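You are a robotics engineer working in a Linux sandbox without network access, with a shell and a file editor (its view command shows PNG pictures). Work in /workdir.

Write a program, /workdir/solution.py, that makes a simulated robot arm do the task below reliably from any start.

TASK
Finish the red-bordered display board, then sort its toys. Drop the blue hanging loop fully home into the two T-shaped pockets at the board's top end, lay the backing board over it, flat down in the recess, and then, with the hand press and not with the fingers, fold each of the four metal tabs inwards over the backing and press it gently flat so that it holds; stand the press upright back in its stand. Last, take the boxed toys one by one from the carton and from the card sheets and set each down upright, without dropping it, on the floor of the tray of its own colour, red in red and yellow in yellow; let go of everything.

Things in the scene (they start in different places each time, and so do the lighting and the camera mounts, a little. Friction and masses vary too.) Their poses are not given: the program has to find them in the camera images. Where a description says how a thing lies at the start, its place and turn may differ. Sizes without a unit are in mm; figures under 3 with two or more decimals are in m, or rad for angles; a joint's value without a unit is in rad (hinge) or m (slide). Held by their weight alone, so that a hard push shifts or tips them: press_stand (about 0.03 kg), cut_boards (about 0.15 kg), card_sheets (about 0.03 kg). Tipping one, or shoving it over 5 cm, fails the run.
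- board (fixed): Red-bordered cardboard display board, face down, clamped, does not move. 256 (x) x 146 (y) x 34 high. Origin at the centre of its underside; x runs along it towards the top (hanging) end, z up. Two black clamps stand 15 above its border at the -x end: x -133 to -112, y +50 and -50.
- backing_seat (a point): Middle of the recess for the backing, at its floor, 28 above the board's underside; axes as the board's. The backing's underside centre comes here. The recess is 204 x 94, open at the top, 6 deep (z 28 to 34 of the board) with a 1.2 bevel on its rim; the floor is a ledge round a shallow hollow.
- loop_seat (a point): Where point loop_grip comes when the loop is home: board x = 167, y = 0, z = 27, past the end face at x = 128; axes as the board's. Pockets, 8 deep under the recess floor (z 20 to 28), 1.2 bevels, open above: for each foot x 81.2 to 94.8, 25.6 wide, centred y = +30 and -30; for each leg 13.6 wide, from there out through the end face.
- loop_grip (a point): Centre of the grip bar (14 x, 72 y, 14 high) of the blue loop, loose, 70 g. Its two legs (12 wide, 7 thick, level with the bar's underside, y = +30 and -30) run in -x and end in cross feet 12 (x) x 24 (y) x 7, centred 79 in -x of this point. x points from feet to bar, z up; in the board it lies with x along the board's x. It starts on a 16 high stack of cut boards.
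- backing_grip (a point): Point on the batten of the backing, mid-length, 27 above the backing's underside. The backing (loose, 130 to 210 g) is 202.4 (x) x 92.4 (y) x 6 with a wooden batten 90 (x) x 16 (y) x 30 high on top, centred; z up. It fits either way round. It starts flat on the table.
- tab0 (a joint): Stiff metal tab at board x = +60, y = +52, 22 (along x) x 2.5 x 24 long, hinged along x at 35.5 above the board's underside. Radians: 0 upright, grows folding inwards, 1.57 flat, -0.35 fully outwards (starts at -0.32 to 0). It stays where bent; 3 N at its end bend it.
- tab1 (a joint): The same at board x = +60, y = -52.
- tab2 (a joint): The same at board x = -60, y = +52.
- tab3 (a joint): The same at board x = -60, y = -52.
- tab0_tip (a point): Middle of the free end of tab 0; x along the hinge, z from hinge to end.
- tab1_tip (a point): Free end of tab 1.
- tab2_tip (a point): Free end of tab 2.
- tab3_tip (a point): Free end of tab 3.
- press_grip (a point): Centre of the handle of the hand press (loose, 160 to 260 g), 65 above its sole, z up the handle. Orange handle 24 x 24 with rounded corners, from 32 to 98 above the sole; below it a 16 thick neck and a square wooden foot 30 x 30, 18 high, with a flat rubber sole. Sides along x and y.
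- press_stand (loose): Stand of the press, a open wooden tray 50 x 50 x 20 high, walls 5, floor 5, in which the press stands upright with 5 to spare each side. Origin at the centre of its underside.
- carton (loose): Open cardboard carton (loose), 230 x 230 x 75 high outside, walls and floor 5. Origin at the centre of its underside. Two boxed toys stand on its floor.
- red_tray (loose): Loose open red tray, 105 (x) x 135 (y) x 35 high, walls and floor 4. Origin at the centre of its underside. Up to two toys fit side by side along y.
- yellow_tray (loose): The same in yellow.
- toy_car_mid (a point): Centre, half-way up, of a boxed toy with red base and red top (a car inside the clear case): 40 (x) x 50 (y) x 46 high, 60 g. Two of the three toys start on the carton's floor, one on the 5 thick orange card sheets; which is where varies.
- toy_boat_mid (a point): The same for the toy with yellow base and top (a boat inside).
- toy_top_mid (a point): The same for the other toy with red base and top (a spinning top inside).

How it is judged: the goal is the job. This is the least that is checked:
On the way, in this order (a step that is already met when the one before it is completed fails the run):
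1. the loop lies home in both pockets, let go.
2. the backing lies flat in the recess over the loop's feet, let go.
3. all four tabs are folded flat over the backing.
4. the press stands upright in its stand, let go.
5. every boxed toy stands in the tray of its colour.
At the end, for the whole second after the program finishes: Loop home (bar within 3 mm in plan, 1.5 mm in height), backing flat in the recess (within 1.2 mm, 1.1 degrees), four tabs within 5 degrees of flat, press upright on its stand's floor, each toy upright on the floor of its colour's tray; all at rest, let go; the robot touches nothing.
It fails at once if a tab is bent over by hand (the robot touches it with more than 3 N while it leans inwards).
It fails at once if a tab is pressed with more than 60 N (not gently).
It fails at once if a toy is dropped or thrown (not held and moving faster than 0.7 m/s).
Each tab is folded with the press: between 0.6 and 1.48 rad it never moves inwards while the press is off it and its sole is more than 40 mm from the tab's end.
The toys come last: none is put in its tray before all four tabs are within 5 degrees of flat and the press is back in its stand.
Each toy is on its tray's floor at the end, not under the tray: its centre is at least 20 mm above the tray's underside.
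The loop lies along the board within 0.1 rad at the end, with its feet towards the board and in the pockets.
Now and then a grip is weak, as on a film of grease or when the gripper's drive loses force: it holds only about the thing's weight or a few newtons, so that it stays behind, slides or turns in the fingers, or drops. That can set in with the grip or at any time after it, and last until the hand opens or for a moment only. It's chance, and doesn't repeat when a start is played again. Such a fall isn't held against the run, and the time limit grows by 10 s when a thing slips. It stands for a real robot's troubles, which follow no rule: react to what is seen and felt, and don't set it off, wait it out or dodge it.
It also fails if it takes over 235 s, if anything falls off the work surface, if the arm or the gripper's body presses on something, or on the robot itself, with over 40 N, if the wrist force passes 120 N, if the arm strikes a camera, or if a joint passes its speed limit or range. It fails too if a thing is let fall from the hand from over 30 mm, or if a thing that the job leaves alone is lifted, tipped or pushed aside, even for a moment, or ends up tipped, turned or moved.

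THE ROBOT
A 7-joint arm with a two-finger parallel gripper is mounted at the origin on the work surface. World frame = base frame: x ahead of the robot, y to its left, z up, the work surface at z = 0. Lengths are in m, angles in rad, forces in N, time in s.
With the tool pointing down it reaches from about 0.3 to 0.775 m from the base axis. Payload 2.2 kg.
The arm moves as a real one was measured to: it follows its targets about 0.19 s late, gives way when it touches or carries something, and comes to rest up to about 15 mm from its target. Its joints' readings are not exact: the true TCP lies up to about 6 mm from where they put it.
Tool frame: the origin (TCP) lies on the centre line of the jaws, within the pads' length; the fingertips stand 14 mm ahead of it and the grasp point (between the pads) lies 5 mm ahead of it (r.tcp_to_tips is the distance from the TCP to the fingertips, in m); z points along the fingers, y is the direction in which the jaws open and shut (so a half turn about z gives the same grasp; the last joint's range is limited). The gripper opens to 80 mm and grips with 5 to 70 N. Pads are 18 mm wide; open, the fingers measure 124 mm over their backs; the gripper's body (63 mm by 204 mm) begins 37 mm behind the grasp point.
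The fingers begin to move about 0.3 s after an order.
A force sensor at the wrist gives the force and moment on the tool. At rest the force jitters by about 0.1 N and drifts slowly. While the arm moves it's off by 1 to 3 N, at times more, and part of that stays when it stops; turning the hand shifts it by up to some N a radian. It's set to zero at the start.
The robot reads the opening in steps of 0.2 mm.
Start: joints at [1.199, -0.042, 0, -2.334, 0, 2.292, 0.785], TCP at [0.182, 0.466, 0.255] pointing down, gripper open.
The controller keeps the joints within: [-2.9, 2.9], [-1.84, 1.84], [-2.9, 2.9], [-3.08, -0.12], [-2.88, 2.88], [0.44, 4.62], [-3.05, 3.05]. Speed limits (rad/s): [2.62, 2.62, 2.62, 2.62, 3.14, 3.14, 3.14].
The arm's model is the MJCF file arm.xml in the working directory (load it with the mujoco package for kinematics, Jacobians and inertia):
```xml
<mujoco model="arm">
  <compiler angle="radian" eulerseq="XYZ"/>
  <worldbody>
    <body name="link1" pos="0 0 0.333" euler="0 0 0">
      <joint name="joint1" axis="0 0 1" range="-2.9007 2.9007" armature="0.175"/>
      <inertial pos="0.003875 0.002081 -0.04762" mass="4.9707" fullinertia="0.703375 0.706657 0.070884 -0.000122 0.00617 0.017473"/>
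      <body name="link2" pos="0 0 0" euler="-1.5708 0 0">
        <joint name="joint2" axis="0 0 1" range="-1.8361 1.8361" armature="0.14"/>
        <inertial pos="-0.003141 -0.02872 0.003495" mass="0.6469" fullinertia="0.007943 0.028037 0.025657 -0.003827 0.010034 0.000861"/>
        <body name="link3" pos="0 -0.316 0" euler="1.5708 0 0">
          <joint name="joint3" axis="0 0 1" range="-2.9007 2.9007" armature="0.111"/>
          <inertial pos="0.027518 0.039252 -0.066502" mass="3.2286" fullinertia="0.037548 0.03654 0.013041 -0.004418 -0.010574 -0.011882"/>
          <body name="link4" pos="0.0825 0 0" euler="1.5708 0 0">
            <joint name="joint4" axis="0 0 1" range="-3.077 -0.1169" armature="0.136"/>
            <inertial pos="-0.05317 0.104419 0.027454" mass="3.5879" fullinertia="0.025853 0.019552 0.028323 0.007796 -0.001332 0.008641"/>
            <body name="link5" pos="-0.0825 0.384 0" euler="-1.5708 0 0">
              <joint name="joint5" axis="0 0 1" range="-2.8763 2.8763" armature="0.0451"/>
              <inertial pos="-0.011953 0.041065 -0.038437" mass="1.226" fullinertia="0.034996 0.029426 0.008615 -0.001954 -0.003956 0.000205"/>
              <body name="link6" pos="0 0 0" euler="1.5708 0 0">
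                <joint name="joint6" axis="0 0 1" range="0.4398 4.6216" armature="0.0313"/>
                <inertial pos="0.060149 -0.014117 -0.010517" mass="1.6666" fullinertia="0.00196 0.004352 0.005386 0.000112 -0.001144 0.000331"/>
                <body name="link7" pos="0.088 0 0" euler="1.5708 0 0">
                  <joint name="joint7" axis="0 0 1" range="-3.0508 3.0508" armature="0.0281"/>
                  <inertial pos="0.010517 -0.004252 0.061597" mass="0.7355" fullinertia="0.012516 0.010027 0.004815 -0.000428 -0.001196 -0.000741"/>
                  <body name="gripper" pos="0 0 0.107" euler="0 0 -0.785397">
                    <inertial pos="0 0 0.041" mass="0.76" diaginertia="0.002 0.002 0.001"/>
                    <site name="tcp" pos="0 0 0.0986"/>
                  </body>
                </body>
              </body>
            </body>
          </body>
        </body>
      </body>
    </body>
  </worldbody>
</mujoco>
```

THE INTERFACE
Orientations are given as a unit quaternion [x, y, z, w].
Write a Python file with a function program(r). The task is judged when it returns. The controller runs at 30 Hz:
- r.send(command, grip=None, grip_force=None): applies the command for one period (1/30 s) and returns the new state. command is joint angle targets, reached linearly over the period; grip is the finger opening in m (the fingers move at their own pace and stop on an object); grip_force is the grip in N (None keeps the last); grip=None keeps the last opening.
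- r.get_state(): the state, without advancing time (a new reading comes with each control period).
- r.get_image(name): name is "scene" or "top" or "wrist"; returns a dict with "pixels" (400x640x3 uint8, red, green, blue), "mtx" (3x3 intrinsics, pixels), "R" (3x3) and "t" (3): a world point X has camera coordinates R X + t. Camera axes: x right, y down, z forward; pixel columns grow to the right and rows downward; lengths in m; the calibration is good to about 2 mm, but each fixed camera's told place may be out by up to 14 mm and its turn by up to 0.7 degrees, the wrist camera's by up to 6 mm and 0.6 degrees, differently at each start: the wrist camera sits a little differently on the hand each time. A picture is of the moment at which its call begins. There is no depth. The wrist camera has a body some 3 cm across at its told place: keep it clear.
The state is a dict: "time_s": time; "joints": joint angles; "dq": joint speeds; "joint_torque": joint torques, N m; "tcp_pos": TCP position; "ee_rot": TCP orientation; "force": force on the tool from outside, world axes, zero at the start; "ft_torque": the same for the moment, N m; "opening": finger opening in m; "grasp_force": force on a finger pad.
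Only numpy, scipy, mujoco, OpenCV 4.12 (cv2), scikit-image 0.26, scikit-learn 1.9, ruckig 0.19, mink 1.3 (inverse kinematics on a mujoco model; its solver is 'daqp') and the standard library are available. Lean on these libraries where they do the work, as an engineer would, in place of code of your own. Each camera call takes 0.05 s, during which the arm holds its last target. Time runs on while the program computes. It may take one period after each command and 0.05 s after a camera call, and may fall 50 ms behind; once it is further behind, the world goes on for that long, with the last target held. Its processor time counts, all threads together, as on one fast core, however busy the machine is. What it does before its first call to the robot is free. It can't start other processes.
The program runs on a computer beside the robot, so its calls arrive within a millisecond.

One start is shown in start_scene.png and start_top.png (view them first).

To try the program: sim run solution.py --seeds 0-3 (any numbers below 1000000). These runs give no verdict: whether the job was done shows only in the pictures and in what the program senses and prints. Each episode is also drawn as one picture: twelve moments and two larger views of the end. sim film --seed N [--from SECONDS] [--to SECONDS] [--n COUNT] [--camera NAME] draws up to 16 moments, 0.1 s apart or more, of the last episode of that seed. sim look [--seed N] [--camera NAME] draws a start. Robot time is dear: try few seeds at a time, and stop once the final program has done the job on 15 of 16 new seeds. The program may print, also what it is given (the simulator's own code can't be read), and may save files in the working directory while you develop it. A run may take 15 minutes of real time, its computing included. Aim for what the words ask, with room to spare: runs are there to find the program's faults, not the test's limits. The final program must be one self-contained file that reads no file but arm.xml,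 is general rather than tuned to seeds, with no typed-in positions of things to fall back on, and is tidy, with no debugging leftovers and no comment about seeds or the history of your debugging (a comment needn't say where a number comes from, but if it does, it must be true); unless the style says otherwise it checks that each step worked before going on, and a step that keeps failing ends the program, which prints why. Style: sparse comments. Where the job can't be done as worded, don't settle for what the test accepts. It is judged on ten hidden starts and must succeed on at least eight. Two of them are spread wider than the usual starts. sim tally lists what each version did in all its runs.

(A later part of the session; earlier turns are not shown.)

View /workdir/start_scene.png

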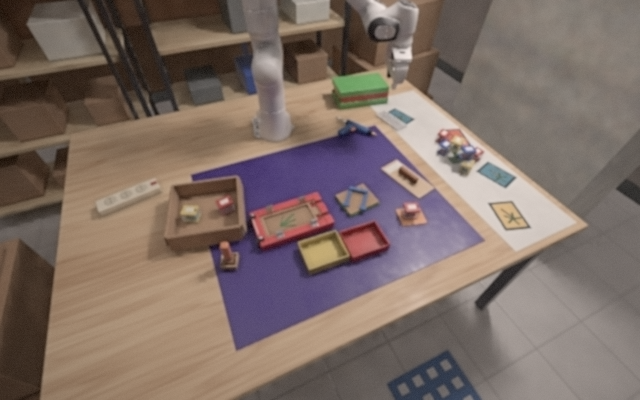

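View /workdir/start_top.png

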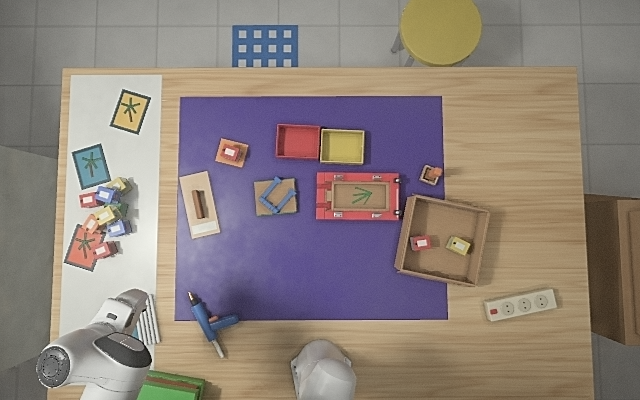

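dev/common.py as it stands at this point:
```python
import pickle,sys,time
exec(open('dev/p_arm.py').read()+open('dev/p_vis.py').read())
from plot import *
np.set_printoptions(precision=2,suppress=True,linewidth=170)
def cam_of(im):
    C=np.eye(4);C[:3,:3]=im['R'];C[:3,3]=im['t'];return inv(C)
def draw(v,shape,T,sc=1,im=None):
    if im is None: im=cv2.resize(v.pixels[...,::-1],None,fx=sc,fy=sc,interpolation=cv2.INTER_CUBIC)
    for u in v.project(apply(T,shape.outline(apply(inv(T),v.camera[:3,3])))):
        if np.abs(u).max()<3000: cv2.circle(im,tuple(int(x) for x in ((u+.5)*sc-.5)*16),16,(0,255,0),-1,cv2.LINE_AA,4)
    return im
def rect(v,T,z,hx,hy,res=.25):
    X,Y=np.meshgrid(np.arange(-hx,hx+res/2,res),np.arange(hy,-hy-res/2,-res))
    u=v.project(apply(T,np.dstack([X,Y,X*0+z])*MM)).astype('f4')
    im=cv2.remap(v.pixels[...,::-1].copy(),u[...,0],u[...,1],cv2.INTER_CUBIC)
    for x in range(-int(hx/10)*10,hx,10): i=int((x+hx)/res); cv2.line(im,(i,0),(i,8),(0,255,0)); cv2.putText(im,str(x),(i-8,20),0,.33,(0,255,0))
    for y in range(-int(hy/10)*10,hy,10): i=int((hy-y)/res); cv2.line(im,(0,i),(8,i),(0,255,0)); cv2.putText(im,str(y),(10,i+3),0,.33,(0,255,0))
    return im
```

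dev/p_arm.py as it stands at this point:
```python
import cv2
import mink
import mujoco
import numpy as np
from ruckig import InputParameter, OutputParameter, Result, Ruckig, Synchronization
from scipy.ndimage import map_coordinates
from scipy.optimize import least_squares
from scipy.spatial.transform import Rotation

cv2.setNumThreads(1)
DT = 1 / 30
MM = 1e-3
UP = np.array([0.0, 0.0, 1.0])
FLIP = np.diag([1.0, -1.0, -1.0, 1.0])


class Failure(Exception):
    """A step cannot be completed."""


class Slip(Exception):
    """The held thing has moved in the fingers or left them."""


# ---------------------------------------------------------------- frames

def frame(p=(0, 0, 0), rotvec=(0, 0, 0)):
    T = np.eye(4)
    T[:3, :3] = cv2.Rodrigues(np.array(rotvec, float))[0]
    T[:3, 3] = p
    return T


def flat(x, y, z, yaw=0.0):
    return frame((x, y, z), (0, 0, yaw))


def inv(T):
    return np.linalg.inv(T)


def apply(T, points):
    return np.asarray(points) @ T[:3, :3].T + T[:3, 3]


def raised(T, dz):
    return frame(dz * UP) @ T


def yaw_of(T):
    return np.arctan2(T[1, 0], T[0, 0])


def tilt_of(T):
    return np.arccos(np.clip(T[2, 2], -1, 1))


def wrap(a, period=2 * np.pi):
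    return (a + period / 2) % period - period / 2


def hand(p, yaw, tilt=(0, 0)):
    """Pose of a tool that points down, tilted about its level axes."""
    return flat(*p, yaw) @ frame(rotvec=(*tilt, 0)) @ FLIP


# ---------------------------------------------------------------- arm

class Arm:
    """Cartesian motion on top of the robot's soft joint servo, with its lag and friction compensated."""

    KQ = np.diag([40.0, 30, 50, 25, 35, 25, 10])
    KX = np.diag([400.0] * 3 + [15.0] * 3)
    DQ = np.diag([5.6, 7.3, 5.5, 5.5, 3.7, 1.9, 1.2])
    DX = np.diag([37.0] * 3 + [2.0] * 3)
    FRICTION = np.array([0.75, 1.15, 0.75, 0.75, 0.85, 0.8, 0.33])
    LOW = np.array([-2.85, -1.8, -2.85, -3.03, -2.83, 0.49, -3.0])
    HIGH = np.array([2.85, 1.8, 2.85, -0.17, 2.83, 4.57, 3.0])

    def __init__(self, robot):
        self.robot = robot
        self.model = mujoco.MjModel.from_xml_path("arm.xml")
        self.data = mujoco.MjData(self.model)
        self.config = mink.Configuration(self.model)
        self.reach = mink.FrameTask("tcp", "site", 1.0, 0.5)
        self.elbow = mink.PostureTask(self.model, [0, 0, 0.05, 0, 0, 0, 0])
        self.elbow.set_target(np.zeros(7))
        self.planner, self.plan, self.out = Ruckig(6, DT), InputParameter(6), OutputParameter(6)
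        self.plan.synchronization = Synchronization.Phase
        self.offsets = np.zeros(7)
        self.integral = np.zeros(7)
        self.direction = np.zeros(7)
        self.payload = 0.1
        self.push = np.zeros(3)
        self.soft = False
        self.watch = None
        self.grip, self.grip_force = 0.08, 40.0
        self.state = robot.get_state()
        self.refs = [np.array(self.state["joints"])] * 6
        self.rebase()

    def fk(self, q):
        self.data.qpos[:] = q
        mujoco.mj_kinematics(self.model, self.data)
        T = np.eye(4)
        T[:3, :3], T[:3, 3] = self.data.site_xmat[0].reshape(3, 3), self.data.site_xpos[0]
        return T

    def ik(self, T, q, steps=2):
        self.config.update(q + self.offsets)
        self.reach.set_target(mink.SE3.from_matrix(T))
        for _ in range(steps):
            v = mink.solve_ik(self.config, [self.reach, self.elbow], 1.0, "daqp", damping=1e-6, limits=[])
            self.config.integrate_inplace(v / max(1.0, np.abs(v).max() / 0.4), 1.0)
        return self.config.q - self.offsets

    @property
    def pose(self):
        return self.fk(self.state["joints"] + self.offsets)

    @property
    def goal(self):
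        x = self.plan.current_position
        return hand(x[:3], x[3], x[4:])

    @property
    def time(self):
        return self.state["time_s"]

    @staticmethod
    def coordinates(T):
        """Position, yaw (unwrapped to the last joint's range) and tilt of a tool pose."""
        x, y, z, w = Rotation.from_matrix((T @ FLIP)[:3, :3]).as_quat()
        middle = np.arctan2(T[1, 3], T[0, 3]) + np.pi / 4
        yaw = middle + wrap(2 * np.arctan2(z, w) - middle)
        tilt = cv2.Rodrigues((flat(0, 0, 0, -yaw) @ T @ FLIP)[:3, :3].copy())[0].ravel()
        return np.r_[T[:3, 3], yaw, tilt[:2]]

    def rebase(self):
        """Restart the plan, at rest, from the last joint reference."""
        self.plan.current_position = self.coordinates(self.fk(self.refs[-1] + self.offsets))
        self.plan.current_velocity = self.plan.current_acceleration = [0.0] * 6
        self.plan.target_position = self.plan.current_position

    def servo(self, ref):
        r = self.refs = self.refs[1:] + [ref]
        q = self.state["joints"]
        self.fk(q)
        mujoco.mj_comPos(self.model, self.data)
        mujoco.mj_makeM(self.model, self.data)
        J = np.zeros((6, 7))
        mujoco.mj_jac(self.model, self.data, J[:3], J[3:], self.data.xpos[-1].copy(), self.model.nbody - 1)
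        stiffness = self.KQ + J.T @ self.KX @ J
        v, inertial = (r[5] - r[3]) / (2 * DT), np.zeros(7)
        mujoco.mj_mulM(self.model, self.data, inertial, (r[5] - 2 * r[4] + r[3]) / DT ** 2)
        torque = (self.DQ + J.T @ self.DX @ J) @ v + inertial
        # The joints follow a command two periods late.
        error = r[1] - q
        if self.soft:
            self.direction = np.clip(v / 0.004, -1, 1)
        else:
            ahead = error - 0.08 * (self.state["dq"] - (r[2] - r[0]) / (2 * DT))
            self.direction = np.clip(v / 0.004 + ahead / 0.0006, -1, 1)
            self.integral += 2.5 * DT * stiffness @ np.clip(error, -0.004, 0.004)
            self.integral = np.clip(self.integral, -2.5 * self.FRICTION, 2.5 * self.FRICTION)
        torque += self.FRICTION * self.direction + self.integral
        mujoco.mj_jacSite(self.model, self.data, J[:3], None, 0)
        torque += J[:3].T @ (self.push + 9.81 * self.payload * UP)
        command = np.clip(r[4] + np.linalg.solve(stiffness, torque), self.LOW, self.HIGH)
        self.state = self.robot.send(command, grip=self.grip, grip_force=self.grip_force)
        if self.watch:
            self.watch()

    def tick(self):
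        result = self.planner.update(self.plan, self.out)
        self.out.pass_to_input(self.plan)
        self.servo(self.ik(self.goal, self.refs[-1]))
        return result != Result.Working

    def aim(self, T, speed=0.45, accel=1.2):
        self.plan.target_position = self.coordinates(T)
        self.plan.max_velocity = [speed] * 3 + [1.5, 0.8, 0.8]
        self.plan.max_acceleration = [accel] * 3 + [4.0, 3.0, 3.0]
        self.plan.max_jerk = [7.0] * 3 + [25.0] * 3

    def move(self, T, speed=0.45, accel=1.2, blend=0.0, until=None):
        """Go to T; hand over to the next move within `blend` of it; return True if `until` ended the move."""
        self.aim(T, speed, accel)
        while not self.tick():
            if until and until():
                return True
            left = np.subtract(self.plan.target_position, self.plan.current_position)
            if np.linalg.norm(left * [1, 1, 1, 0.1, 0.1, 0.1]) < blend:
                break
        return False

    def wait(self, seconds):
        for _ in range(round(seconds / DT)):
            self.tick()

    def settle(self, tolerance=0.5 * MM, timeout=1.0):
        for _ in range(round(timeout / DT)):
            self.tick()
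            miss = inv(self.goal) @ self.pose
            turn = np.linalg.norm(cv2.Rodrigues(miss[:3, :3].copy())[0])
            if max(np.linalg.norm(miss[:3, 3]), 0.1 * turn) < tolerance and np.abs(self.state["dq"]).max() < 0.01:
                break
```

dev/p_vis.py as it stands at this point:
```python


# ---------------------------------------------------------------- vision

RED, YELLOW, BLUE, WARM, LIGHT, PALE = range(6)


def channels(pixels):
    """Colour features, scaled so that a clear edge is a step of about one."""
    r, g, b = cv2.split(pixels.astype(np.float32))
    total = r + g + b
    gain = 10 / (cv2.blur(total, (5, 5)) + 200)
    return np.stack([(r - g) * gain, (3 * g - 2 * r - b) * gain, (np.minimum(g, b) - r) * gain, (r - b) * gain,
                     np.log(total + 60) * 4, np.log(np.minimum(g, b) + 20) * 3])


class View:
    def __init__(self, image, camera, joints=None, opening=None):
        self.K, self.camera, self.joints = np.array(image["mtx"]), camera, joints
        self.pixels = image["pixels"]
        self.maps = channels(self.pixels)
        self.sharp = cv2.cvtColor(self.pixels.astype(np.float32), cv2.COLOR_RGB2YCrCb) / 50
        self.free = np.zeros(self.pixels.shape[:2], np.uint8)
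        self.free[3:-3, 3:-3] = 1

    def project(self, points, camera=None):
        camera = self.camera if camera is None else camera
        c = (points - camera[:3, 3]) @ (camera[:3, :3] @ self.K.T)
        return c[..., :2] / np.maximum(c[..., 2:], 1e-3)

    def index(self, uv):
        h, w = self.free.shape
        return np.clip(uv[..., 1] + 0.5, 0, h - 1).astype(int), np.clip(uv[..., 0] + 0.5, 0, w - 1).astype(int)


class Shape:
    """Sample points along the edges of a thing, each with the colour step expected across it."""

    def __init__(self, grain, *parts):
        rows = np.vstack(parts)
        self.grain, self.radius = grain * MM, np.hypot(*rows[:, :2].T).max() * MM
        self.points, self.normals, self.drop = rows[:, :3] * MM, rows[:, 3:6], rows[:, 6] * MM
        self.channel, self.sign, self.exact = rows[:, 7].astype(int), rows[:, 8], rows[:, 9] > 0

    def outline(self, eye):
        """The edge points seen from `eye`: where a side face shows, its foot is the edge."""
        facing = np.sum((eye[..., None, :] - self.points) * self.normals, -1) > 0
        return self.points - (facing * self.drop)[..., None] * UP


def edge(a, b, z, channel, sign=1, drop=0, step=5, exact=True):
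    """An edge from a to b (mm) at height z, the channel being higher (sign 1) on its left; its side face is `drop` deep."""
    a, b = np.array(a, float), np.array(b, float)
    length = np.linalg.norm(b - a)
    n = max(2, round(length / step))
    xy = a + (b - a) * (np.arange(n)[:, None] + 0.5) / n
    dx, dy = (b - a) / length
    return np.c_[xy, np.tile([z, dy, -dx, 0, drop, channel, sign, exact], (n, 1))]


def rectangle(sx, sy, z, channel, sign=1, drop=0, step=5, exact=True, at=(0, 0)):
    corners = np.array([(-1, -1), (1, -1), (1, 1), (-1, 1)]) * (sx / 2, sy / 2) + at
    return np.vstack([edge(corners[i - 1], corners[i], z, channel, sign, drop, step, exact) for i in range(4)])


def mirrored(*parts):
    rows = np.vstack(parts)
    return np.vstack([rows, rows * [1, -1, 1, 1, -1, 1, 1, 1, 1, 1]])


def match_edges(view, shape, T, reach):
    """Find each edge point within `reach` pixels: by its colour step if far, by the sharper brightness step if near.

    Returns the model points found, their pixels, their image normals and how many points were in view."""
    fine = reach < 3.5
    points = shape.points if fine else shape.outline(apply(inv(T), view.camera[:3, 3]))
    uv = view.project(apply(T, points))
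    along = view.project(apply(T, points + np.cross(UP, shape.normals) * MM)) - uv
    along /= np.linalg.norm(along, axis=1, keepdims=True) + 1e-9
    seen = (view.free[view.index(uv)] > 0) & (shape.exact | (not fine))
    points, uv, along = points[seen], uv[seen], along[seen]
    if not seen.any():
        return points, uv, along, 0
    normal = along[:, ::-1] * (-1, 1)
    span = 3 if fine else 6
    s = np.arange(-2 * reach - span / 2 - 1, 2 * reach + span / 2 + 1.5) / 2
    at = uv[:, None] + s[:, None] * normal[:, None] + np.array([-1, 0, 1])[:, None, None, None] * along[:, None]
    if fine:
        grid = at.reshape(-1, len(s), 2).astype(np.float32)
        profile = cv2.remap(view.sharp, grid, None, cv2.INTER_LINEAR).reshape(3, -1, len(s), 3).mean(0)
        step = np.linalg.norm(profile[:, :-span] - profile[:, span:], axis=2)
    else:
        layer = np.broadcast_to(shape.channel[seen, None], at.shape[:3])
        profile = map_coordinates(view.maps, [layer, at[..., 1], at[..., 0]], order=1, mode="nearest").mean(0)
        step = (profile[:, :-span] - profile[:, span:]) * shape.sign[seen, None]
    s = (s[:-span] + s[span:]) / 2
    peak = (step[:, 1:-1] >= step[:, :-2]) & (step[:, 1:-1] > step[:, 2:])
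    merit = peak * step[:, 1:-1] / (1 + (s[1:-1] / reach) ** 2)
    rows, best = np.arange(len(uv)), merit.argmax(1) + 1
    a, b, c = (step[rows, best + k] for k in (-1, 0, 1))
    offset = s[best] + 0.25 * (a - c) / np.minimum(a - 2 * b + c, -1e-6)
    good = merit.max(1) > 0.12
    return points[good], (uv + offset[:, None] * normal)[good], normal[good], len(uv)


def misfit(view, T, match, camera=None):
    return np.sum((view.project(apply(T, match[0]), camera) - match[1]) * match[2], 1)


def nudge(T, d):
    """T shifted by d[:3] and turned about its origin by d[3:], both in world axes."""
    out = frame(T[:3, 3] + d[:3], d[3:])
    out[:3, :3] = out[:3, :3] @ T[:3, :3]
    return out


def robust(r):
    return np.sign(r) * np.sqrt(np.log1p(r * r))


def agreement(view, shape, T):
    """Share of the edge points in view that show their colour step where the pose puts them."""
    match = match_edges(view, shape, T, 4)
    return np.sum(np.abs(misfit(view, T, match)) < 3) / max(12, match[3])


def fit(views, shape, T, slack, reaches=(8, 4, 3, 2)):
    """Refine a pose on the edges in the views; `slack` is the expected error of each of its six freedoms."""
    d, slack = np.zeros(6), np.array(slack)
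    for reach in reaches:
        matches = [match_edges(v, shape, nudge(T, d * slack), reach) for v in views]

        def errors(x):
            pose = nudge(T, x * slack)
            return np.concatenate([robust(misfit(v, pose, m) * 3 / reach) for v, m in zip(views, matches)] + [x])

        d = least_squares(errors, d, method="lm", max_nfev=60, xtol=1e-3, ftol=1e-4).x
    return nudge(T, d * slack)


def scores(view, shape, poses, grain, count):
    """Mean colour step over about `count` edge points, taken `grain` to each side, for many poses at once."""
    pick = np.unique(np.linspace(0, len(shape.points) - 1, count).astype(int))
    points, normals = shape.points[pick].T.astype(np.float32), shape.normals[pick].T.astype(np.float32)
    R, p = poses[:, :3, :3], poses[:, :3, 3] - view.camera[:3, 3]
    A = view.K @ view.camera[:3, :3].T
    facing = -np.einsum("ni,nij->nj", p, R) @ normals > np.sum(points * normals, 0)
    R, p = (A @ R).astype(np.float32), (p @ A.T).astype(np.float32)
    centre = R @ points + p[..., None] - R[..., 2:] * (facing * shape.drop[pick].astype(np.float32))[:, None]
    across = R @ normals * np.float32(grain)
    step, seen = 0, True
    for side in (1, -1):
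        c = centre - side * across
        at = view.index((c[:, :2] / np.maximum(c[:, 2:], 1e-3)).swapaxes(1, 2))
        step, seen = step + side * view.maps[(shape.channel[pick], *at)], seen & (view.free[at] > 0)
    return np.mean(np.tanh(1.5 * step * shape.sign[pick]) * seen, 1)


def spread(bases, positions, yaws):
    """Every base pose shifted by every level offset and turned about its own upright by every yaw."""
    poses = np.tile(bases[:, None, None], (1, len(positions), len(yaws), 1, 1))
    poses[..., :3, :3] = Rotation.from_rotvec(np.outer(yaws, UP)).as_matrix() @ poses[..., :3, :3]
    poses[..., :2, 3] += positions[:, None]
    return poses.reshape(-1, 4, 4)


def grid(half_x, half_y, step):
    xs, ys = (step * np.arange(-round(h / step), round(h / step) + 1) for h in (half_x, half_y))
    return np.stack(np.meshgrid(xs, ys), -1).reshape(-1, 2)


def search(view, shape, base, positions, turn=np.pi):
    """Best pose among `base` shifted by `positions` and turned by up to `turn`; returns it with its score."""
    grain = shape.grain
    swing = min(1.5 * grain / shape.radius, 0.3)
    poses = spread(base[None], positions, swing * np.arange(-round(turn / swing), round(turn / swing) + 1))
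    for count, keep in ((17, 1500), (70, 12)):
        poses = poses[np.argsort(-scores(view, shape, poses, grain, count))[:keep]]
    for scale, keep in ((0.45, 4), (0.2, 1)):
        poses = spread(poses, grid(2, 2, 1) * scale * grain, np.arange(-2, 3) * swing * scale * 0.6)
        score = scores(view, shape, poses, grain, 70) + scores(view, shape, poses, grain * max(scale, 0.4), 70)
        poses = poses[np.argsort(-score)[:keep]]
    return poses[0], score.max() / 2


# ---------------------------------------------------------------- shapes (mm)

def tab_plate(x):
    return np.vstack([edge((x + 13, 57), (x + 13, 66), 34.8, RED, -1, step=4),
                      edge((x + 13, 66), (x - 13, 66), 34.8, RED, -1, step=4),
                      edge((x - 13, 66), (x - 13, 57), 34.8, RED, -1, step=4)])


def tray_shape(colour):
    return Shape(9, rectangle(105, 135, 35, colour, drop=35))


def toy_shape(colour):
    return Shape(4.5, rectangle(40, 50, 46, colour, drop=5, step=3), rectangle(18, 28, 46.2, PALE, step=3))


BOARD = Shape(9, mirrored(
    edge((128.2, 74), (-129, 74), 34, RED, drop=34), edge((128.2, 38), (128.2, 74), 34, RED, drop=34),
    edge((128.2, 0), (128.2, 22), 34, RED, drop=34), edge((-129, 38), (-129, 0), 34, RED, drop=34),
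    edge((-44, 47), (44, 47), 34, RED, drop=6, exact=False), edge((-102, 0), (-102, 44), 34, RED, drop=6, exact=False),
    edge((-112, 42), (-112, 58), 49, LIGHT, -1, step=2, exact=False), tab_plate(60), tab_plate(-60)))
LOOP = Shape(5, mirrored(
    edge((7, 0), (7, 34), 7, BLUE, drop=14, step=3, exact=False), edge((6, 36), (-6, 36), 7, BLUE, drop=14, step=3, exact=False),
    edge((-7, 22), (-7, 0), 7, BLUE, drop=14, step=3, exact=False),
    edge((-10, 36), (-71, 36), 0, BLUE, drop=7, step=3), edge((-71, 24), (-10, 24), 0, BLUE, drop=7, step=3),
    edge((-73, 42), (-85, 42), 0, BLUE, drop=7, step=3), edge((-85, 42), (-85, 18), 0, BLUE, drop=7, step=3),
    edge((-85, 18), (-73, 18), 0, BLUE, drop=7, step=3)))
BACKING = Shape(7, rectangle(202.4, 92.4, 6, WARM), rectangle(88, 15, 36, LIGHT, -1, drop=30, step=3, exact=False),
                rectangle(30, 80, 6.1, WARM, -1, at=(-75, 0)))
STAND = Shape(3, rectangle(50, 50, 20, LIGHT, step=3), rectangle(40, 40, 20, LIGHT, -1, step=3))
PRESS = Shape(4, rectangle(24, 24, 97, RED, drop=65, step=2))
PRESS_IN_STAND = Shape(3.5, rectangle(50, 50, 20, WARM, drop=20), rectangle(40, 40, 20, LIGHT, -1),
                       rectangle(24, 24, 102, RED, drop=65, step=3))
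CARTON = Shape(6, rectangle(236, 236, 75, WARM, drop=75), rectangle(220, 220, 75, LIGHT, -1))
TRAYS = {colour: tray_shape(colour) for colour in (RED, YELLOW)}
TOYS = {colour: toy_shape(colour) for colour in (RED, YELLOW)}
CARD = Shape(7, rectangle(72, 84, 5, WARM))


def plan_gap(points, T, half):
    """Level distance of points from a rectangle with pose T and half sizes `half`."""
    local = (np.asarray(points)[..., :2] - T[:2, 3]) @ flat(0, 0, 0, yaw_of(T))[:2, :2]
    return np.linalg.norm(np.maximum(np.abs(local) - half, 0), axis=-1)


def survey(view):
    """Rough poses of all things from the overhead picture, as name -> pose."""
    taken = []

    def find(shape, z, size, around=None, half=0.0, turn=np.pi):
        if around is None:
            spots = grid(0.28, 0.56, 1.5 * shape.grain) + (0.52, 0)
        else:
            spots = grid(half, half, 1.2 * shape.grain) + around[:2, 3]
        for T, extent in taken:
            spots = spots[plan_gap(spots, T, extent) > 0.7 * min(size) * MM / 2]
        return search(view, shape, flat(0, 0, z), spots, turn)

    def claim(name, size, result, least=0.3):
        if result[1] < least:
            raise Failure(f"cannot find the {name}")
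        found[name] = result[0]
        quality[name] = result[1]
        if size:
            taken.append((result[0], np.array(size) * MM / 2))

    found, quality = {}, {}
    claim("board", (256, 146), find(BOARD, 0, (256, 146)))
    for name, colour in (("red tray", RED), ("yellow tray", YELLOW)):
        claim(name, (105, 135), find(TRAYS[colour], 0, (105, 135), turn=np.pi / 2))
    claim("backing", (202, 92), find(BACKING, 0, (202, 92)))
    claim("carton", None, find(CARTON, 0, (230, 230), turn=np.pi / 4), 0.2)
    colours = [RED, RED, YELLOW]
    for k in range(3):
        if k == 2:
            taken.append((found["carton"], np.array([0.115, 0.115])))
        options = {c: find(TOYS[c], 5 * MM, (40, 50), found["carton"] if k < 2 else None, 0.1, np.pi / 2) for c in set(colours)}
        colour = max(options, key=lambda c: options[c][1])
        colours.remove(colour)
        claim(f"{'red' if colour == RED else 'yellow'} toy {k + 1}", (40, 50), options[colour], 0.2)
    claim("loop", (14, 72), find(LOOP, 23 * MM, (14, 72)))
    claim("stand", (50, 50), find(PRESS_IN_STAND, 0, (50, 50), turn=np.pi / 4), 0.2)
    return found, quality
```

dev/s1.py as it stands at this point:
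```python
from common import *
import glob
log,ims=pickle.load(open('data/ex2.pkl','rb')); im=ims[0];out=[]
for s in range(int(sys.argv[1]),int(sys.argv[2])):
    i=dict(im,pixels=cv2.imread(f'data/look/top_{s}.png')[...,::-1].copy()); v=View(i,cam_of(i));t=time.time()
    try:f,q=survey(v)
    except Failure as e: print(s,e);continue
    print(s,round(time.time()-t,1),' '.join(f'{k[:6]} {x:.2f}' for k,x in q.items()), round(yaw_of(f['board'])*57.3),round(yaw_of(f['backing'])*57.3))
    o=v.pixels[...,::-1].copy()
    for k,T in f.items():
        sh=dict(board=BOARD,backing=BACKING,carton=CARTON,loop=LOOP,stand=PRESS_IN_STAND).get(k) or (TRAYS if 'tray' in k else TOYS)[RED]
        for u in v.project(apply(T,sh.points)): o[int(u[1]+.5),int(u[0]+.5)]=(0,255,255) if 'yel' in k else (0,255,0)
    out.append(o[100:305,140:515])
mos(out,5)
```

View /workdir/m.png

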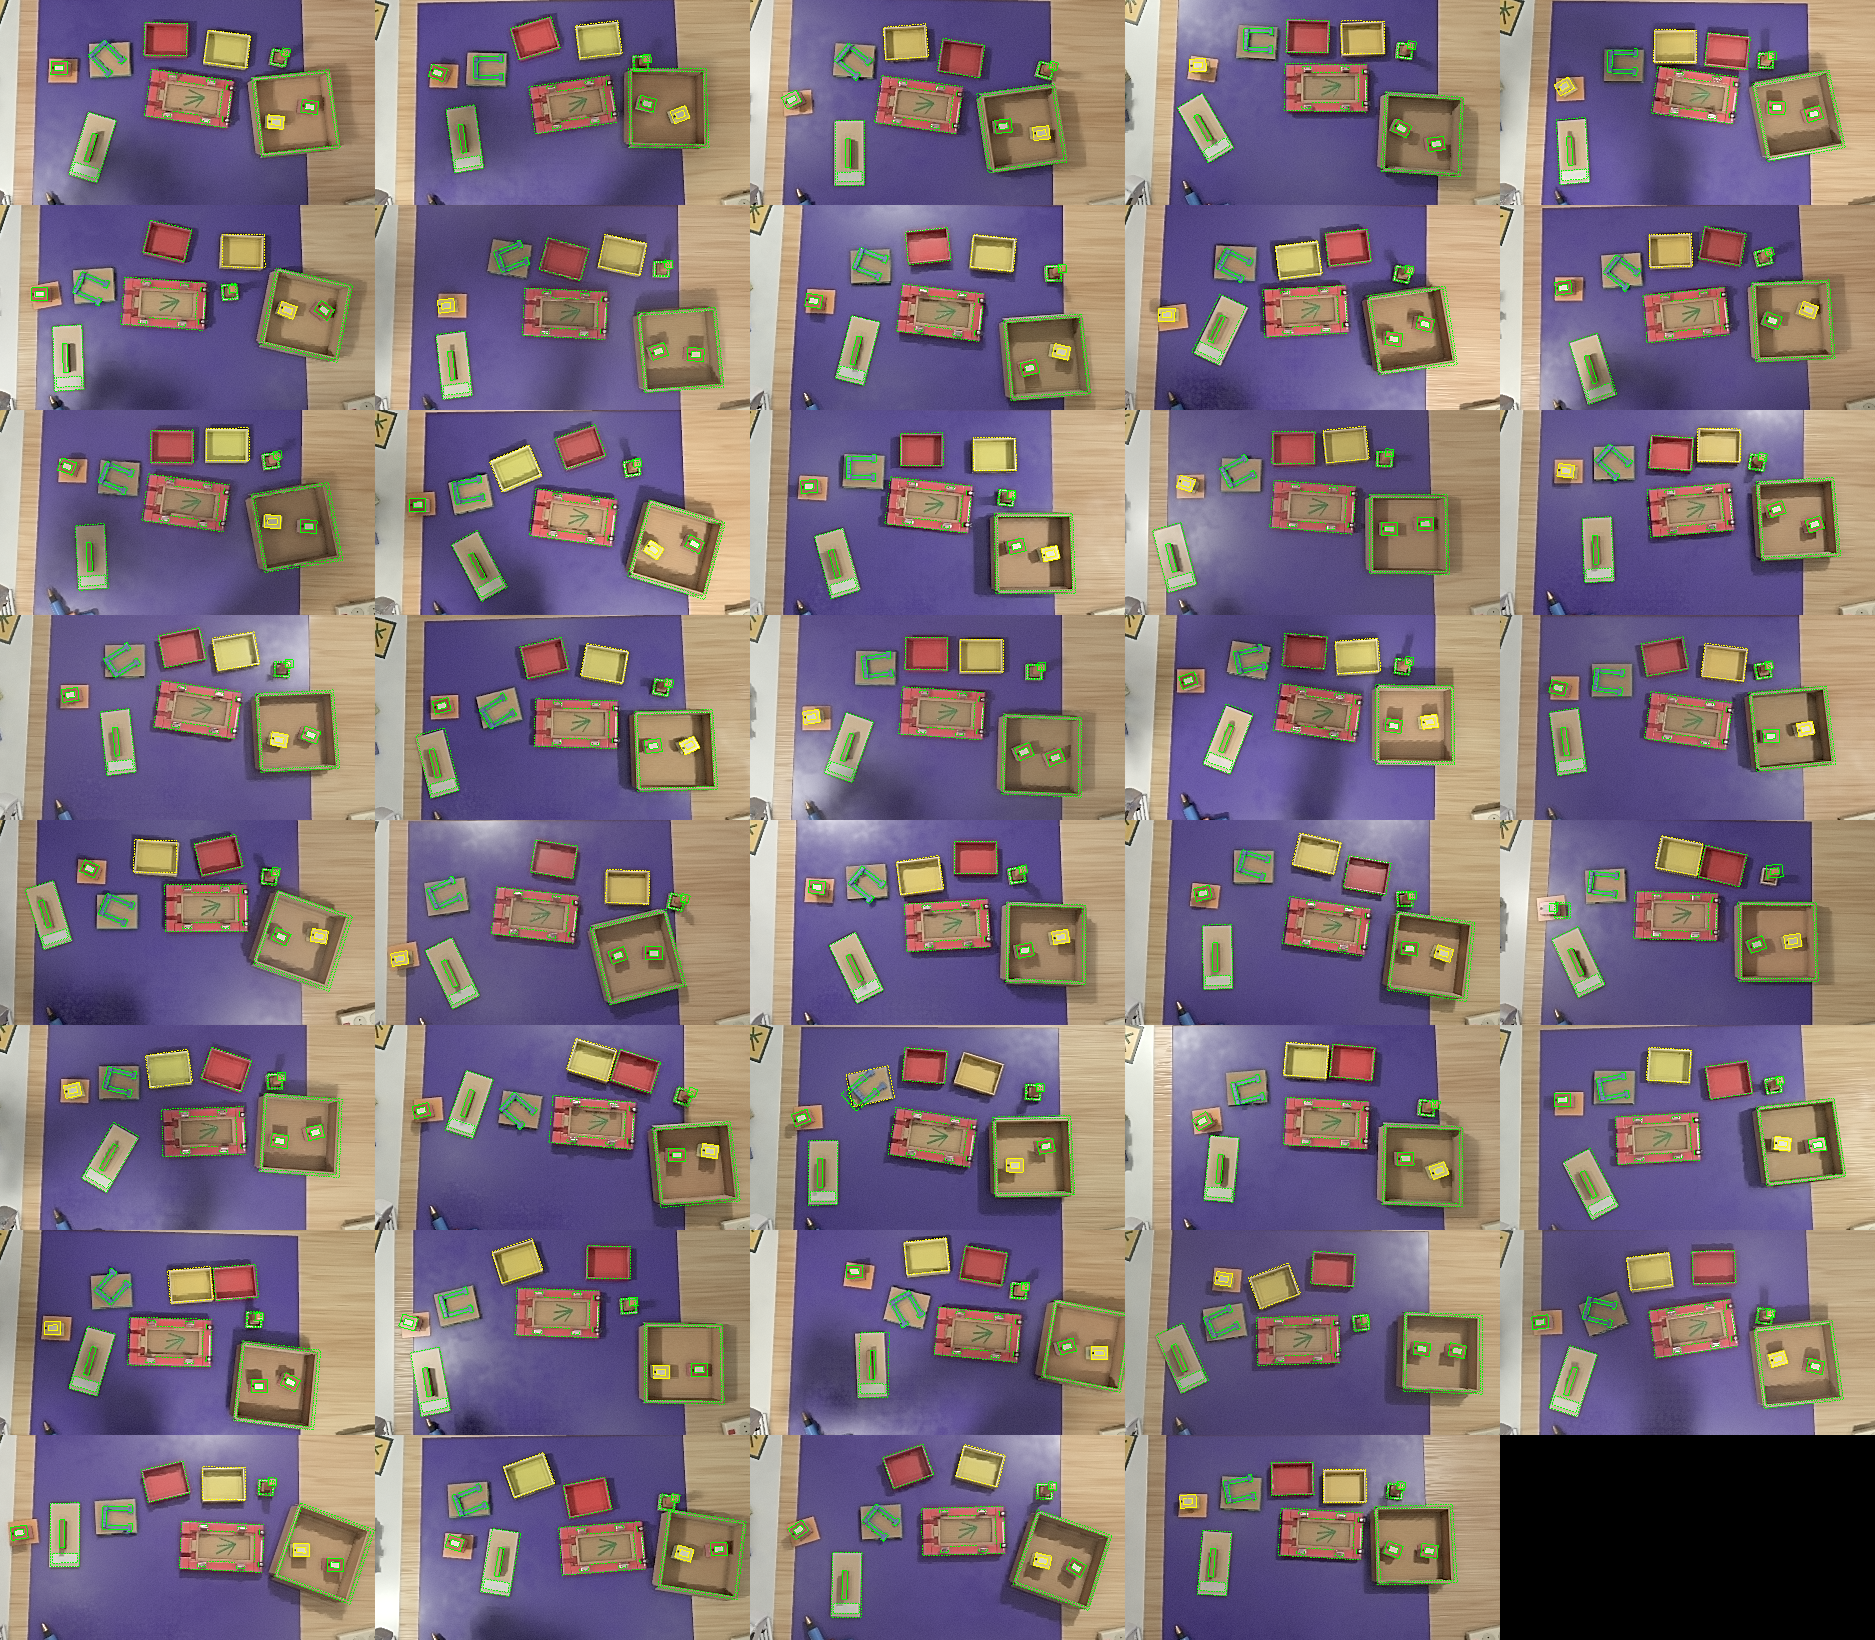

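```bash
cd /workdir; python - <<'E'
s=open('dev/p_arm.py').read()
i=s.index('    def aim(')
s=s[:i]+'''    def move(self, T, speed=0.45, accel=1.2, blend=0.0, until=None):
        """Go to T; hand over to the next move within `blend` of it; return True if `until` ended the move."""
        self.plan.target_position = self.coordinates(T)
        self.plan.max_velocity = [speed] * 3 + [1.4, 0.6, 0.6]
        self.plan.max_acceleration = [accel] * 3 + [4.0, 2.5, 2.5]
        self.plan.max_jerk = [7.0] * 3 + [25.0] * 3
        while not self.tick():
            if until and until():
                self.halt()
                return True
            left = np.subtract(self.plan.target_position, self.plan.current_position)
            if np.linalg.norm(left * [1, 1, 1, 0.1, 0.1, 0.1]) < blend:
                break
        return False

    def halt(self):
        """Make the measured position the reference."""
        self.refs = [np.array(self.state["joints"])] * 6
        self.rebase()

    def wait(self, seconds):
        for _ in range(round(seconds / DT)):
            self.tick()

    def settle(self, tolerance=0.5 * MM, timeout=1.0):
        for _ in range(round(timeout / DT)):
            self.tick()
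            miss = inv(self.goal) @ self.pose
            if max(np.linalg.norm(miss[:3, 3]), 0.1 * angle_of(miss)) < tolerance and np.abs(self.state["dq"]).max() < 0.01:
                break

    def mean_force(self, periods=4):
        readings = []
        for _ in range(periods):
            self.tick()
            readings.append(self.state["force"])
        return np.mean(readings, 0)

    def bear_down(self, force, seconds):
        """Go limp about the reference and ramp the downward push to `force`; a force of 0 ends that."""
        self.soft = True
        for self.push in np.linspace(self.push, -force * UP, round(seconds / DT) + 1)[1:]:
            self.tick()
        if force == 0:
            self.soft = False
            self.halt()

    def fingers(self, opening, wait=True):
        self.grip = opening
        recent = []
        while wait and len(recent) < 75:
            self.tick()
            recent.append(self.state["opening"])
            if abs(recent[-1] - opening) < MM or (len(recent) > 14 and np.ptp(recent[-4:]) < 0.3 * MM):
                break
'''
s=s.replace('''def wrap(''','''def angle_of(T):
    return np.arccos(np.clip((np.trace(T[:3, :3]) - 1) / 2, -1, 1))


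def wrap(''')
s=s.replace('''        self.direction = np.zeros(7)\n''','').replace('self.direction','direction')
open('dev/p_arm.py','w').write(s)

s=open('dev/p_vis.py').read()
i=s.index('# ---------------------------------------------------------------- shapes')
s=s[:i].rstrip()+'\n'
s=s.replace("((17, 1500), (70, 12))","((23, 2000), (70, 25))")
s=s.replace('''

class Shape:''','''
    def hide(self, T, box):
        """Ignore the pixels covered by a box (low and high corner) with pose T."""
        points = apply(T, lattice(box, 4))
        points = points[apply(inv(self.camera), points)[:, 2] > 0.015]
        if len(points):
            cv2.fillConvexPoly(self.free, cv2.convexHull(self.project(points).astype(np.int32)), 0)

    def shows(self, points, channel, level, radius):
        """Whether the channel exceeds `level` within about `radius` of each point."""
        far = cv2.distanceTransform((self.maps[channel] < level).astype(np.uint8), cv2.DIST_L2, 3)
        depth = apply(inv(self.camera), points)[:, 2]
        return far[self.index(self.project(points))] * depth / self.K[0, 0] <= radius


def lattice(box, n):
    return np.stack(np.meshgrid(*np.linspace(*box, n).T), -1).reshape(-1, 3)


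class Shape:''')
open('dev/p_vis.py','w').write(s)
E
cat > dev/p_things.py <<'E'


# ---------------------------------------------------------------- things (sizes in mm)

def block(sx, sy, z0, z1, x=0, y=0):
    return np.array([(x - sx / 2, y - sy / 2, z0), (x + sx / 2, y + sy / 2, z1)]) * MM


def tab_plate(x):
    return np.vstack([edge((x + 13, 57), (x + 13, 66), 34.8, RED, -1, step=4),
                      edge((x + 13, 66), (x - 13, 66), 34.8, RED, -1, step=4),
                      edge((x - 13, 66), (x - 13, 57), 34.8, RED, -1, step=4)])


class Thing:
    """A rigid thing: its edges, the boxes that bound it, and a colour cue (channel, level, height, radius) near its origin."""

    def __init__(self, name, shape, boxes, cue, rest=0, symmetry=1, mass=0.0):
        self.name, self.shape, self.boxes, self.cue = name, shape, boxes, cue
        self.rest, self.symmetry, self.mass = rest * MM, symmetry, mass
        self.pose = None

    def gap(self, points):
        """Level distance of the points from the nearest box."""
        return np.min([plan_gap(points, self.pose, box) for box in self.boxes], 0)


def plan_gap(points, T, box):
    corners = apply(T, lattice(box, 2))
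    level = flat(0, 0, 0, yaw_of(T) if abs(T[2, 0]) < 0.7 else np.arctan2(T[1, 1], T[0, 1]))[:2, :2]
    corners, points = corners[:, :2] @ level, points[..., :2] @ level
    return np.linalg.norm(np.maximum(np.maximum(corners.min(0) - points, points - corners.max(0)), 0), axis=-1)


TABS = [(60, 52), (-60, 52), (-60, -52), (60, -52)]
TAB_HINGE, TAB_LENGTH, TAB_TOP = 35.5, 24, 36.75
BACKING_SEAT = flat(0, 0, 28 * MM)
LOOP_SEAT = flat(167 * MM, 0, 27 * MM)


def make_board():
    shape = Shape(9, mirrored(
        edge((128.2, 74), (-129, 74), 34, RED, drop=34), edge((128.2, 38), (128.2, 74), 34, RED, drop=34),
        edge((128.2, 0), (128.2, 22), 34, RED, drop=34), edge((-129, 38), (-129, 0), 34, RED, drop=34),
        edge((-44, 47), (44, 47), 34, RED, drop=6, exact=False), edge((-102, 0), (-102, 44), 34, RED, drop=6, exact=False),
        edge((-112, 42), (-112, 58), 49, LIGHT, -1, step=2, exact=False), tab_plate(60), tab_plate(-60)))
    boxes = [block(256, 146, 0, 34)] + [block(22, 18, 34, 55, -122, y) for y in (50, -50)]
    return Thing("board", shape, boxes + [block(22, 12, 34, 60, x, y * 56 / 52) for x, y in TABS], (RED, 1.3, 34, 65))


def make_loop():
    shape = Shape(5, mirrored(
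        edge((7, 0), (7, 34), 6, BLUE, drop=13, step=3, exact=False), edge((6, 36), (-6, 36), 6, BLUE, drop=13, step=3, exact=False),
        edge((-7, 22), (-7, 0), 6, BLUE, drop=13, step=3, exact=False),
        edge((-10, 36), (-71, 36), 0, BLUE, drop=7, step=3), edge((-71, 24), (-10, 24), 0, BLUE, drop=7, step=3),
        edge((-73, 42), (-85, 42), 0, BLUE, drop=7, step=3), edge((-85, 42), (-85, 18), 0, BLUE, drop=7, step=3),
        edge((-85, 18), (-73, 18), 0, BLUE, drop=7, step=3)))
    boxes = [block(14, 72, -7, 7)] + [b for y in (30, -30) for b in (block(66, 12, -7, 0, -40, y), block(12, 24, -7, 0, -79, y))]
    return Thing("loop", shape, boxes, (BLUE, 0.1, 7, 8), rest=23, mass=0.07)


def make_backing():
    shape = Shape(7, rectangle(202.4, 92.4, 6, WARM), rectangle(88, 15, 36, LIGHT, -1, drop=30, step=3, exact=False),
                  rectangle(30, 80, 6.1, WARM, -1, at=(-75, 0)))
    return Thing("backing", shape, [block(202.4, 92.4, 0, 6), block(90, 16, 6, 36)], (RED, 0.55, 36, 8), mass=0.17)


def make_press():
    shape = Shape(4, rectangle(23, 23, 96, RED, step=2), rectangle(29, 29, 18, LIGHT, step=3))
    return Thing("press", shape, [block(30, 30, 0, 18), block(24, 24, 18, 98)], (RED, 0.9, 96, 8), 5, 4, mass=0.21)


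def make_stand():
    shape = Shape(3.5, rectangle(50, 50, 20, WARM, drop=20, step=3), rectangle(40, 40, 20, LIGHT, -1, step=3),
                  rectangle(24, 24, 102, RED, drop=65, step=2, exact=False))
    return Thing("stand", shape, [block(50, 50, 0, 20)], (RED, 0.9, 102, 8), symmetry=4)


def walls(sx, sy, thick, height):
    return ([block(thick, sy, 0, height, s * (sx - thick) / 2) for s in (1, -1)]
            + [block(sx, thick, 0, height, 0, s * (sy - thick) / 2) for s in (1, -1)])


def make_carton():
    shape = Shape(6, rectangle(236, 236, 75, WARM, drop=75), rectangle(220, 220, 75, LIGHT, -1))
    return Thing("carton", shape, [block(230, 230, 0, 5)] + walls(234, 234, 7, 75), (WARM, 0.5, 5, 30), symmetry=4)


def make_tray(name, colour):
    shape = Shape(9, rectangle(105, 135, 35, colour, drop=35))
    return Thing(name, shape, [block(105, 135, 0, 4)] + walls(105, 135, 4, 35), (colour, 0.3, 4, 15), symmetry=2)


def make_toy(colour):
    shape = Shape(4.5, rectangle(40, 50, 46, colour, drop=5, step=3), rectangle(18, 28, 46.2, PALE, step=3))
    name, level = ("red toy", 0.6) if colour == RED else ("yellow toy", 0.0)
    toy = Thing(name, shape, [block(40, 50, 0, 46)], (colour, level, 46, 25), 5, 2, mass=0.06)
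    toy.colour = colour
    return toy


def detect(view, thing, spots, base=None, turn=None):
    """Search for a thing with its origin over the level spots; returns the best pose and its score."""
    base = flat(0, 0, thing.rest) if base is None else base
    channel, level, height, radius = thing.cue
    points = np.c_[spots, np.zeros(len(spots))] + apply(base, height * MM * UP)
    spots = spots[view.shows(points, channel, level, radius * MM)]
    if not len(spots):
        return None, 0.0
    return search(view, thing.shape, base, spots, np.pi / thing.symmetry if turn is None else turn)


def open_spots(thing, others):
    """Grid over the part of the table within reach, without the places of the other things."""
    spots = grid(0.3, 0.58, 1.3 * thing.shape.grain) + (0.52, 0)
    spots = spots[np.abs(np.linalg.norm(spots, axis=1) - 0.54) < 0.28]
    for other in others:
        spots = spots[other.gap(spots) > 0.01]
    return spots


class Scene:
    def __init__(self, view):
        self.things = []
        self.board = self.claim(view, make_board())
        self.trays = {RED: self.claim(view, make_tray("red tray", RED)),
                      YELLOW: self.claim(view, make_tray("yellow tray", YELLOW))}
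        self.backing = self.claim(view, make_backing())
        self.loop = self.claim(view, make_loop())
        self.carton = self.claim(view, make_carton())
        self.stand = self.claim(view, make_stand())
        self.toys, colours = [], [RED, RED, YELLOW]
        for _ in range(2):
            spots = grid(0.1, 0.1, 5 * MM) + self.carton.pose[:2, 3]
            for toy in self.toys:
                spots = spots[toy.gap(spots) > 0.02]
            self.toys.append(self.claim(view, *map(make_toy, set(colours)), spots=spots))
            colours.remove(self.toys[-1].colour)
        self.toys.append(self.claim(view, make_toy(colours[0])))
        self.press = make_press()
        self.press.pose = raised(self.stand.pose, self.press.rest)
        self.things.append(self.press)

    def claim(self, view, *options, spots=None):
        """Add whichever of the options the overhead picture shows best."""
        spots = open_spots(options[0], self.things) if spots is None else spots
        for thing in options:
            thing.pose, thing.score = detect(view, thing, spots)
        thing = max(options, key=lambda option: option.score)
        if thing.score < 0.2:
            raise Failure(f"the overhead camera does not show the {thing.name}")
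        self.things.append(thing)
        return thing
E
sed -i "s|open('dev/p_vis.py').read())|open('dev/p_vis.py').read()+open('dev/p_things.py').read())|" dev/common.py
cat > dev/s1.py <<'E'
from common import *
log,ims=pickle.load(open('data/ex2.pkl','rb')); im=ims[0];out=[];Q=[]
for s in range(int(sys.argv[1]),int(sys.argv[2])):
    i=dict(im,pixels=cv2.imread(f'data/look/top_{s}.png')[...,::-1].copy()); v=View(i,cam_of(i));t=time.time()
    try:S=Scene(v)
    except Failure as e: print(s,e);continue
    q=[x.score for x in S.things[:-1]];t=time.time()-t
    alt=[detect(v,x,open_spots(x,S.things))[1] for x in (S.backing,S.loop,S.carton,S.stand,S.toys[2])];Q.append(q+alt+[t])
    if min(q)<.42: print(s,np.array(q),np.array(alt),round(yaw_of(S.board.pose)*57.3))
    o=v.pixels[...,::-1].copy()
    for x in S.things:
        for u in v.project(apply(x.pose,x.shape.points)): o[int(u[1]+.5),int(u[0]+.5)]=(0,255,255) if 'yel' in x.name else (0,255,0)
    if min(q)<.42: out.append(o[100:305,140:515])
print(np.min(Q,0),np.max(Q,0),sep='\n')
mos(out,5)
E
for s in $(seq 40 79); do f=$(sim look --seed $s --camera top | sed 's/picture: //'); mv $f data/look/top_$s.png; done; python dev/s1.py 0 80
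```

```text
2 [0.8  0.84 0.93 0.69 0.57 0.42 0.48 0.68 0.52 0.36] [0.28 0.24 0.32 0.24 0.3 ] 81
5 the overhead camera does not show the red toy
9 [0.78 0.83 0.92 0.68 0.61 0.41 0.56 0.62 0.5  0.61] [0.27 0.19 0.31 0.3  0.35] 96
10 [0.76 0.83 0.97 0.29 0.53 0.44 0.53 0.62 0.5  0.63] [0.26 0.22 0.23 0.23 0.32] 81
13 [0.76 0.85 0.91 0.29 0.33 0.55 0.54 0.67 0.65 0.29] [0.25 0.21 0.34 0.15 0.27] 84
16 [0.78 0.86 0.95 0.47 0.61 0.66 0.58 0.57 0.35 0.66] [0.29 0.22 0.34 0.3  0.34] 88
17 [0.77 0.85 0.93 0.28 0.54 0.62 0.54 0.68 0.66 0.38] [0.28 0.12 0.37 0.16 0.36] 86
19 [0.76 0.81 0.88 0.49 0.54 0.6  0.53 0.54 0.38 0.58] [0.28 0.   0.28 0.22 0.35] 81
20 [0.78 0.85 0.92 0.51 0.58 0.31 0.53 0.45 0.39 0.62] [0.29 0.26 0.31 0.27 0.62] 89
23 [0.78 0.79 0.86 0.63 0.6  0.38 0.53 0.67 0.56 0.55] [0.29 0.2  0.3  0.31 0.28] 80
24 [0.79 0.88 0.95 0.65 0.55 0.62 0.57 0.63 0.59 0.23] [0.28 0.14 0.41 0.13 0.21] 88
25 [0.73 0.8  0.76 0.52 0.52 0.37 0.5  0.65 0.45 0.56] [0.32 0.25 0.32 0.2  0.32] 89
27 [0.75 0.89 0.94 0.69 0.58 0.38 0.46 0.5  0.39 0.73] [0.31 0.19 0.36 0.34 0.66] 84
28 [0.79 0.88 0.31 0.58 0.58 0.48 0.55 0.71 0.48 0.62] [0.3  0.25 0.36 0.26 0.27] 80
30 [0.76 0.87 0.95 0.5  0.56 0.68 0.51 0.49 0.42 0.63] [0.29 0.29 0.32 0.24 0.29] 92
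32 [0.8  0.87 0.94 0.57 0.58 0.6  0.57 0.72 0.62 0.35] [0.35 0.14 0.29 0.14 0.27] 87
34 [0.74 0.77 0.89 0.4  0.52 0.32 0.55 0.65 0.63 0.6 ] [0.28 0.13 0.27 0.18 0.35] 90
35 [0.75 0.8  0.92 0.56 0.47 0.58 0.39 0.65 0.52 0.54] [0.29 0.   0.27 0.22 0.28] 98
36 [0.76 0.81 0.91 0.71 0.58 0.38 0.55 0.69 0.59 0.6 ] [0.32 0.38 0.29 0.24 0.26] 86
37 [0.8  0.9  0.96 0.34 0.6  0.55 0.5  0.71 0.6  0.21] [0.31 0.24 0.28 0.11 0.21] 94
39 [0.75 0.88 0.69 0.51 0.58 0.38 0.49 0.65 0.61 0.57] [0.34 0.   0.28 0.13 0.38] 87
40 the overhead camera does not show the red toy
46 [0.78 0.86 0.95 0.68 0.63 0.34 0.54 0.6  0.56 0.61] [0.29 0.27 0.29 0.23 0.33] 92
51 [0.78 0.88 0.92 0.63 0.6  0.32 0.54 0.66 0.59 0.64] [0.32 0.22 0.3  0.13 0.42] 84
52 [0.79 0.86 0.93 0.41 0.61 0.48 0.58 0.61 0.46 0.68] [0.32 0.32 0.33 0.25 0.29] 81
55 [0.78 0.83 0.96 0.31 0.61 0.4  0.55 0.61 0.6  0.64] [0.28 0.3  0.34 0.14 0.4 ] 83
60 [0.75 0.82 0.88 0.32 0.51 0.48 0.5  0.36 0.25 0.65] [0.27 0.19 0.26 0.22 0.29] 96
62 [0.75 0.87 0.9  0.73 0.55 0.31 0.55 0.72 0.57 0.66] [0.29 0.41 0.29 0.27 0.34] 87
65 [0.79 0.85 0.93 0.54 0.57 0.55 0.57 0.41 0.41 0.63] [0.32 0.26 0.36 0.29 0.33] 82
68 [0.78 0.8  0.9  0.51 0.54 0.68 0.54 0.55 0.33 0.65] [0.26 0.19 0.33 0.14 0.42] 92
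70 [0.77 0.81 0.85 0.52 0.53 0.58 0.54 0.57 0.39 0.61] [0.27 0.37 0.27 0.21 0.35] 97
71 the overhead camera does not show the red toy
75 [0.77 0.84 0.88 0.62 0.58 0.38 0.52 0.69 0.54 0.63] [0.35 0.21 0.35 0.31 0.3 ] 93
77 [0.78 0.82 0.91 0.29 0.56 0.55 0.56 0.69 0.67 0.58] [0.27 0.14 0.32 0.13 0.37] 85
78 [0.79 0.89 0.92 0.65 0.58 0.66 0.52 0.74 0.72 0.38] [0.29 0.24 0.36 0.17 0.36] 96
[0.72 0.73 0.31 0.28 0.33 0.31 0.39 0.36 0.25 0.21 0.25 0.   0.23 0.11 0.21 1.43]
[0.81 0.9  0.97 0.74 0.67 0.73 0.59 0.74 0.74 0.73 0.35 0.41 0.46 0.36 0.66 3.13]
```

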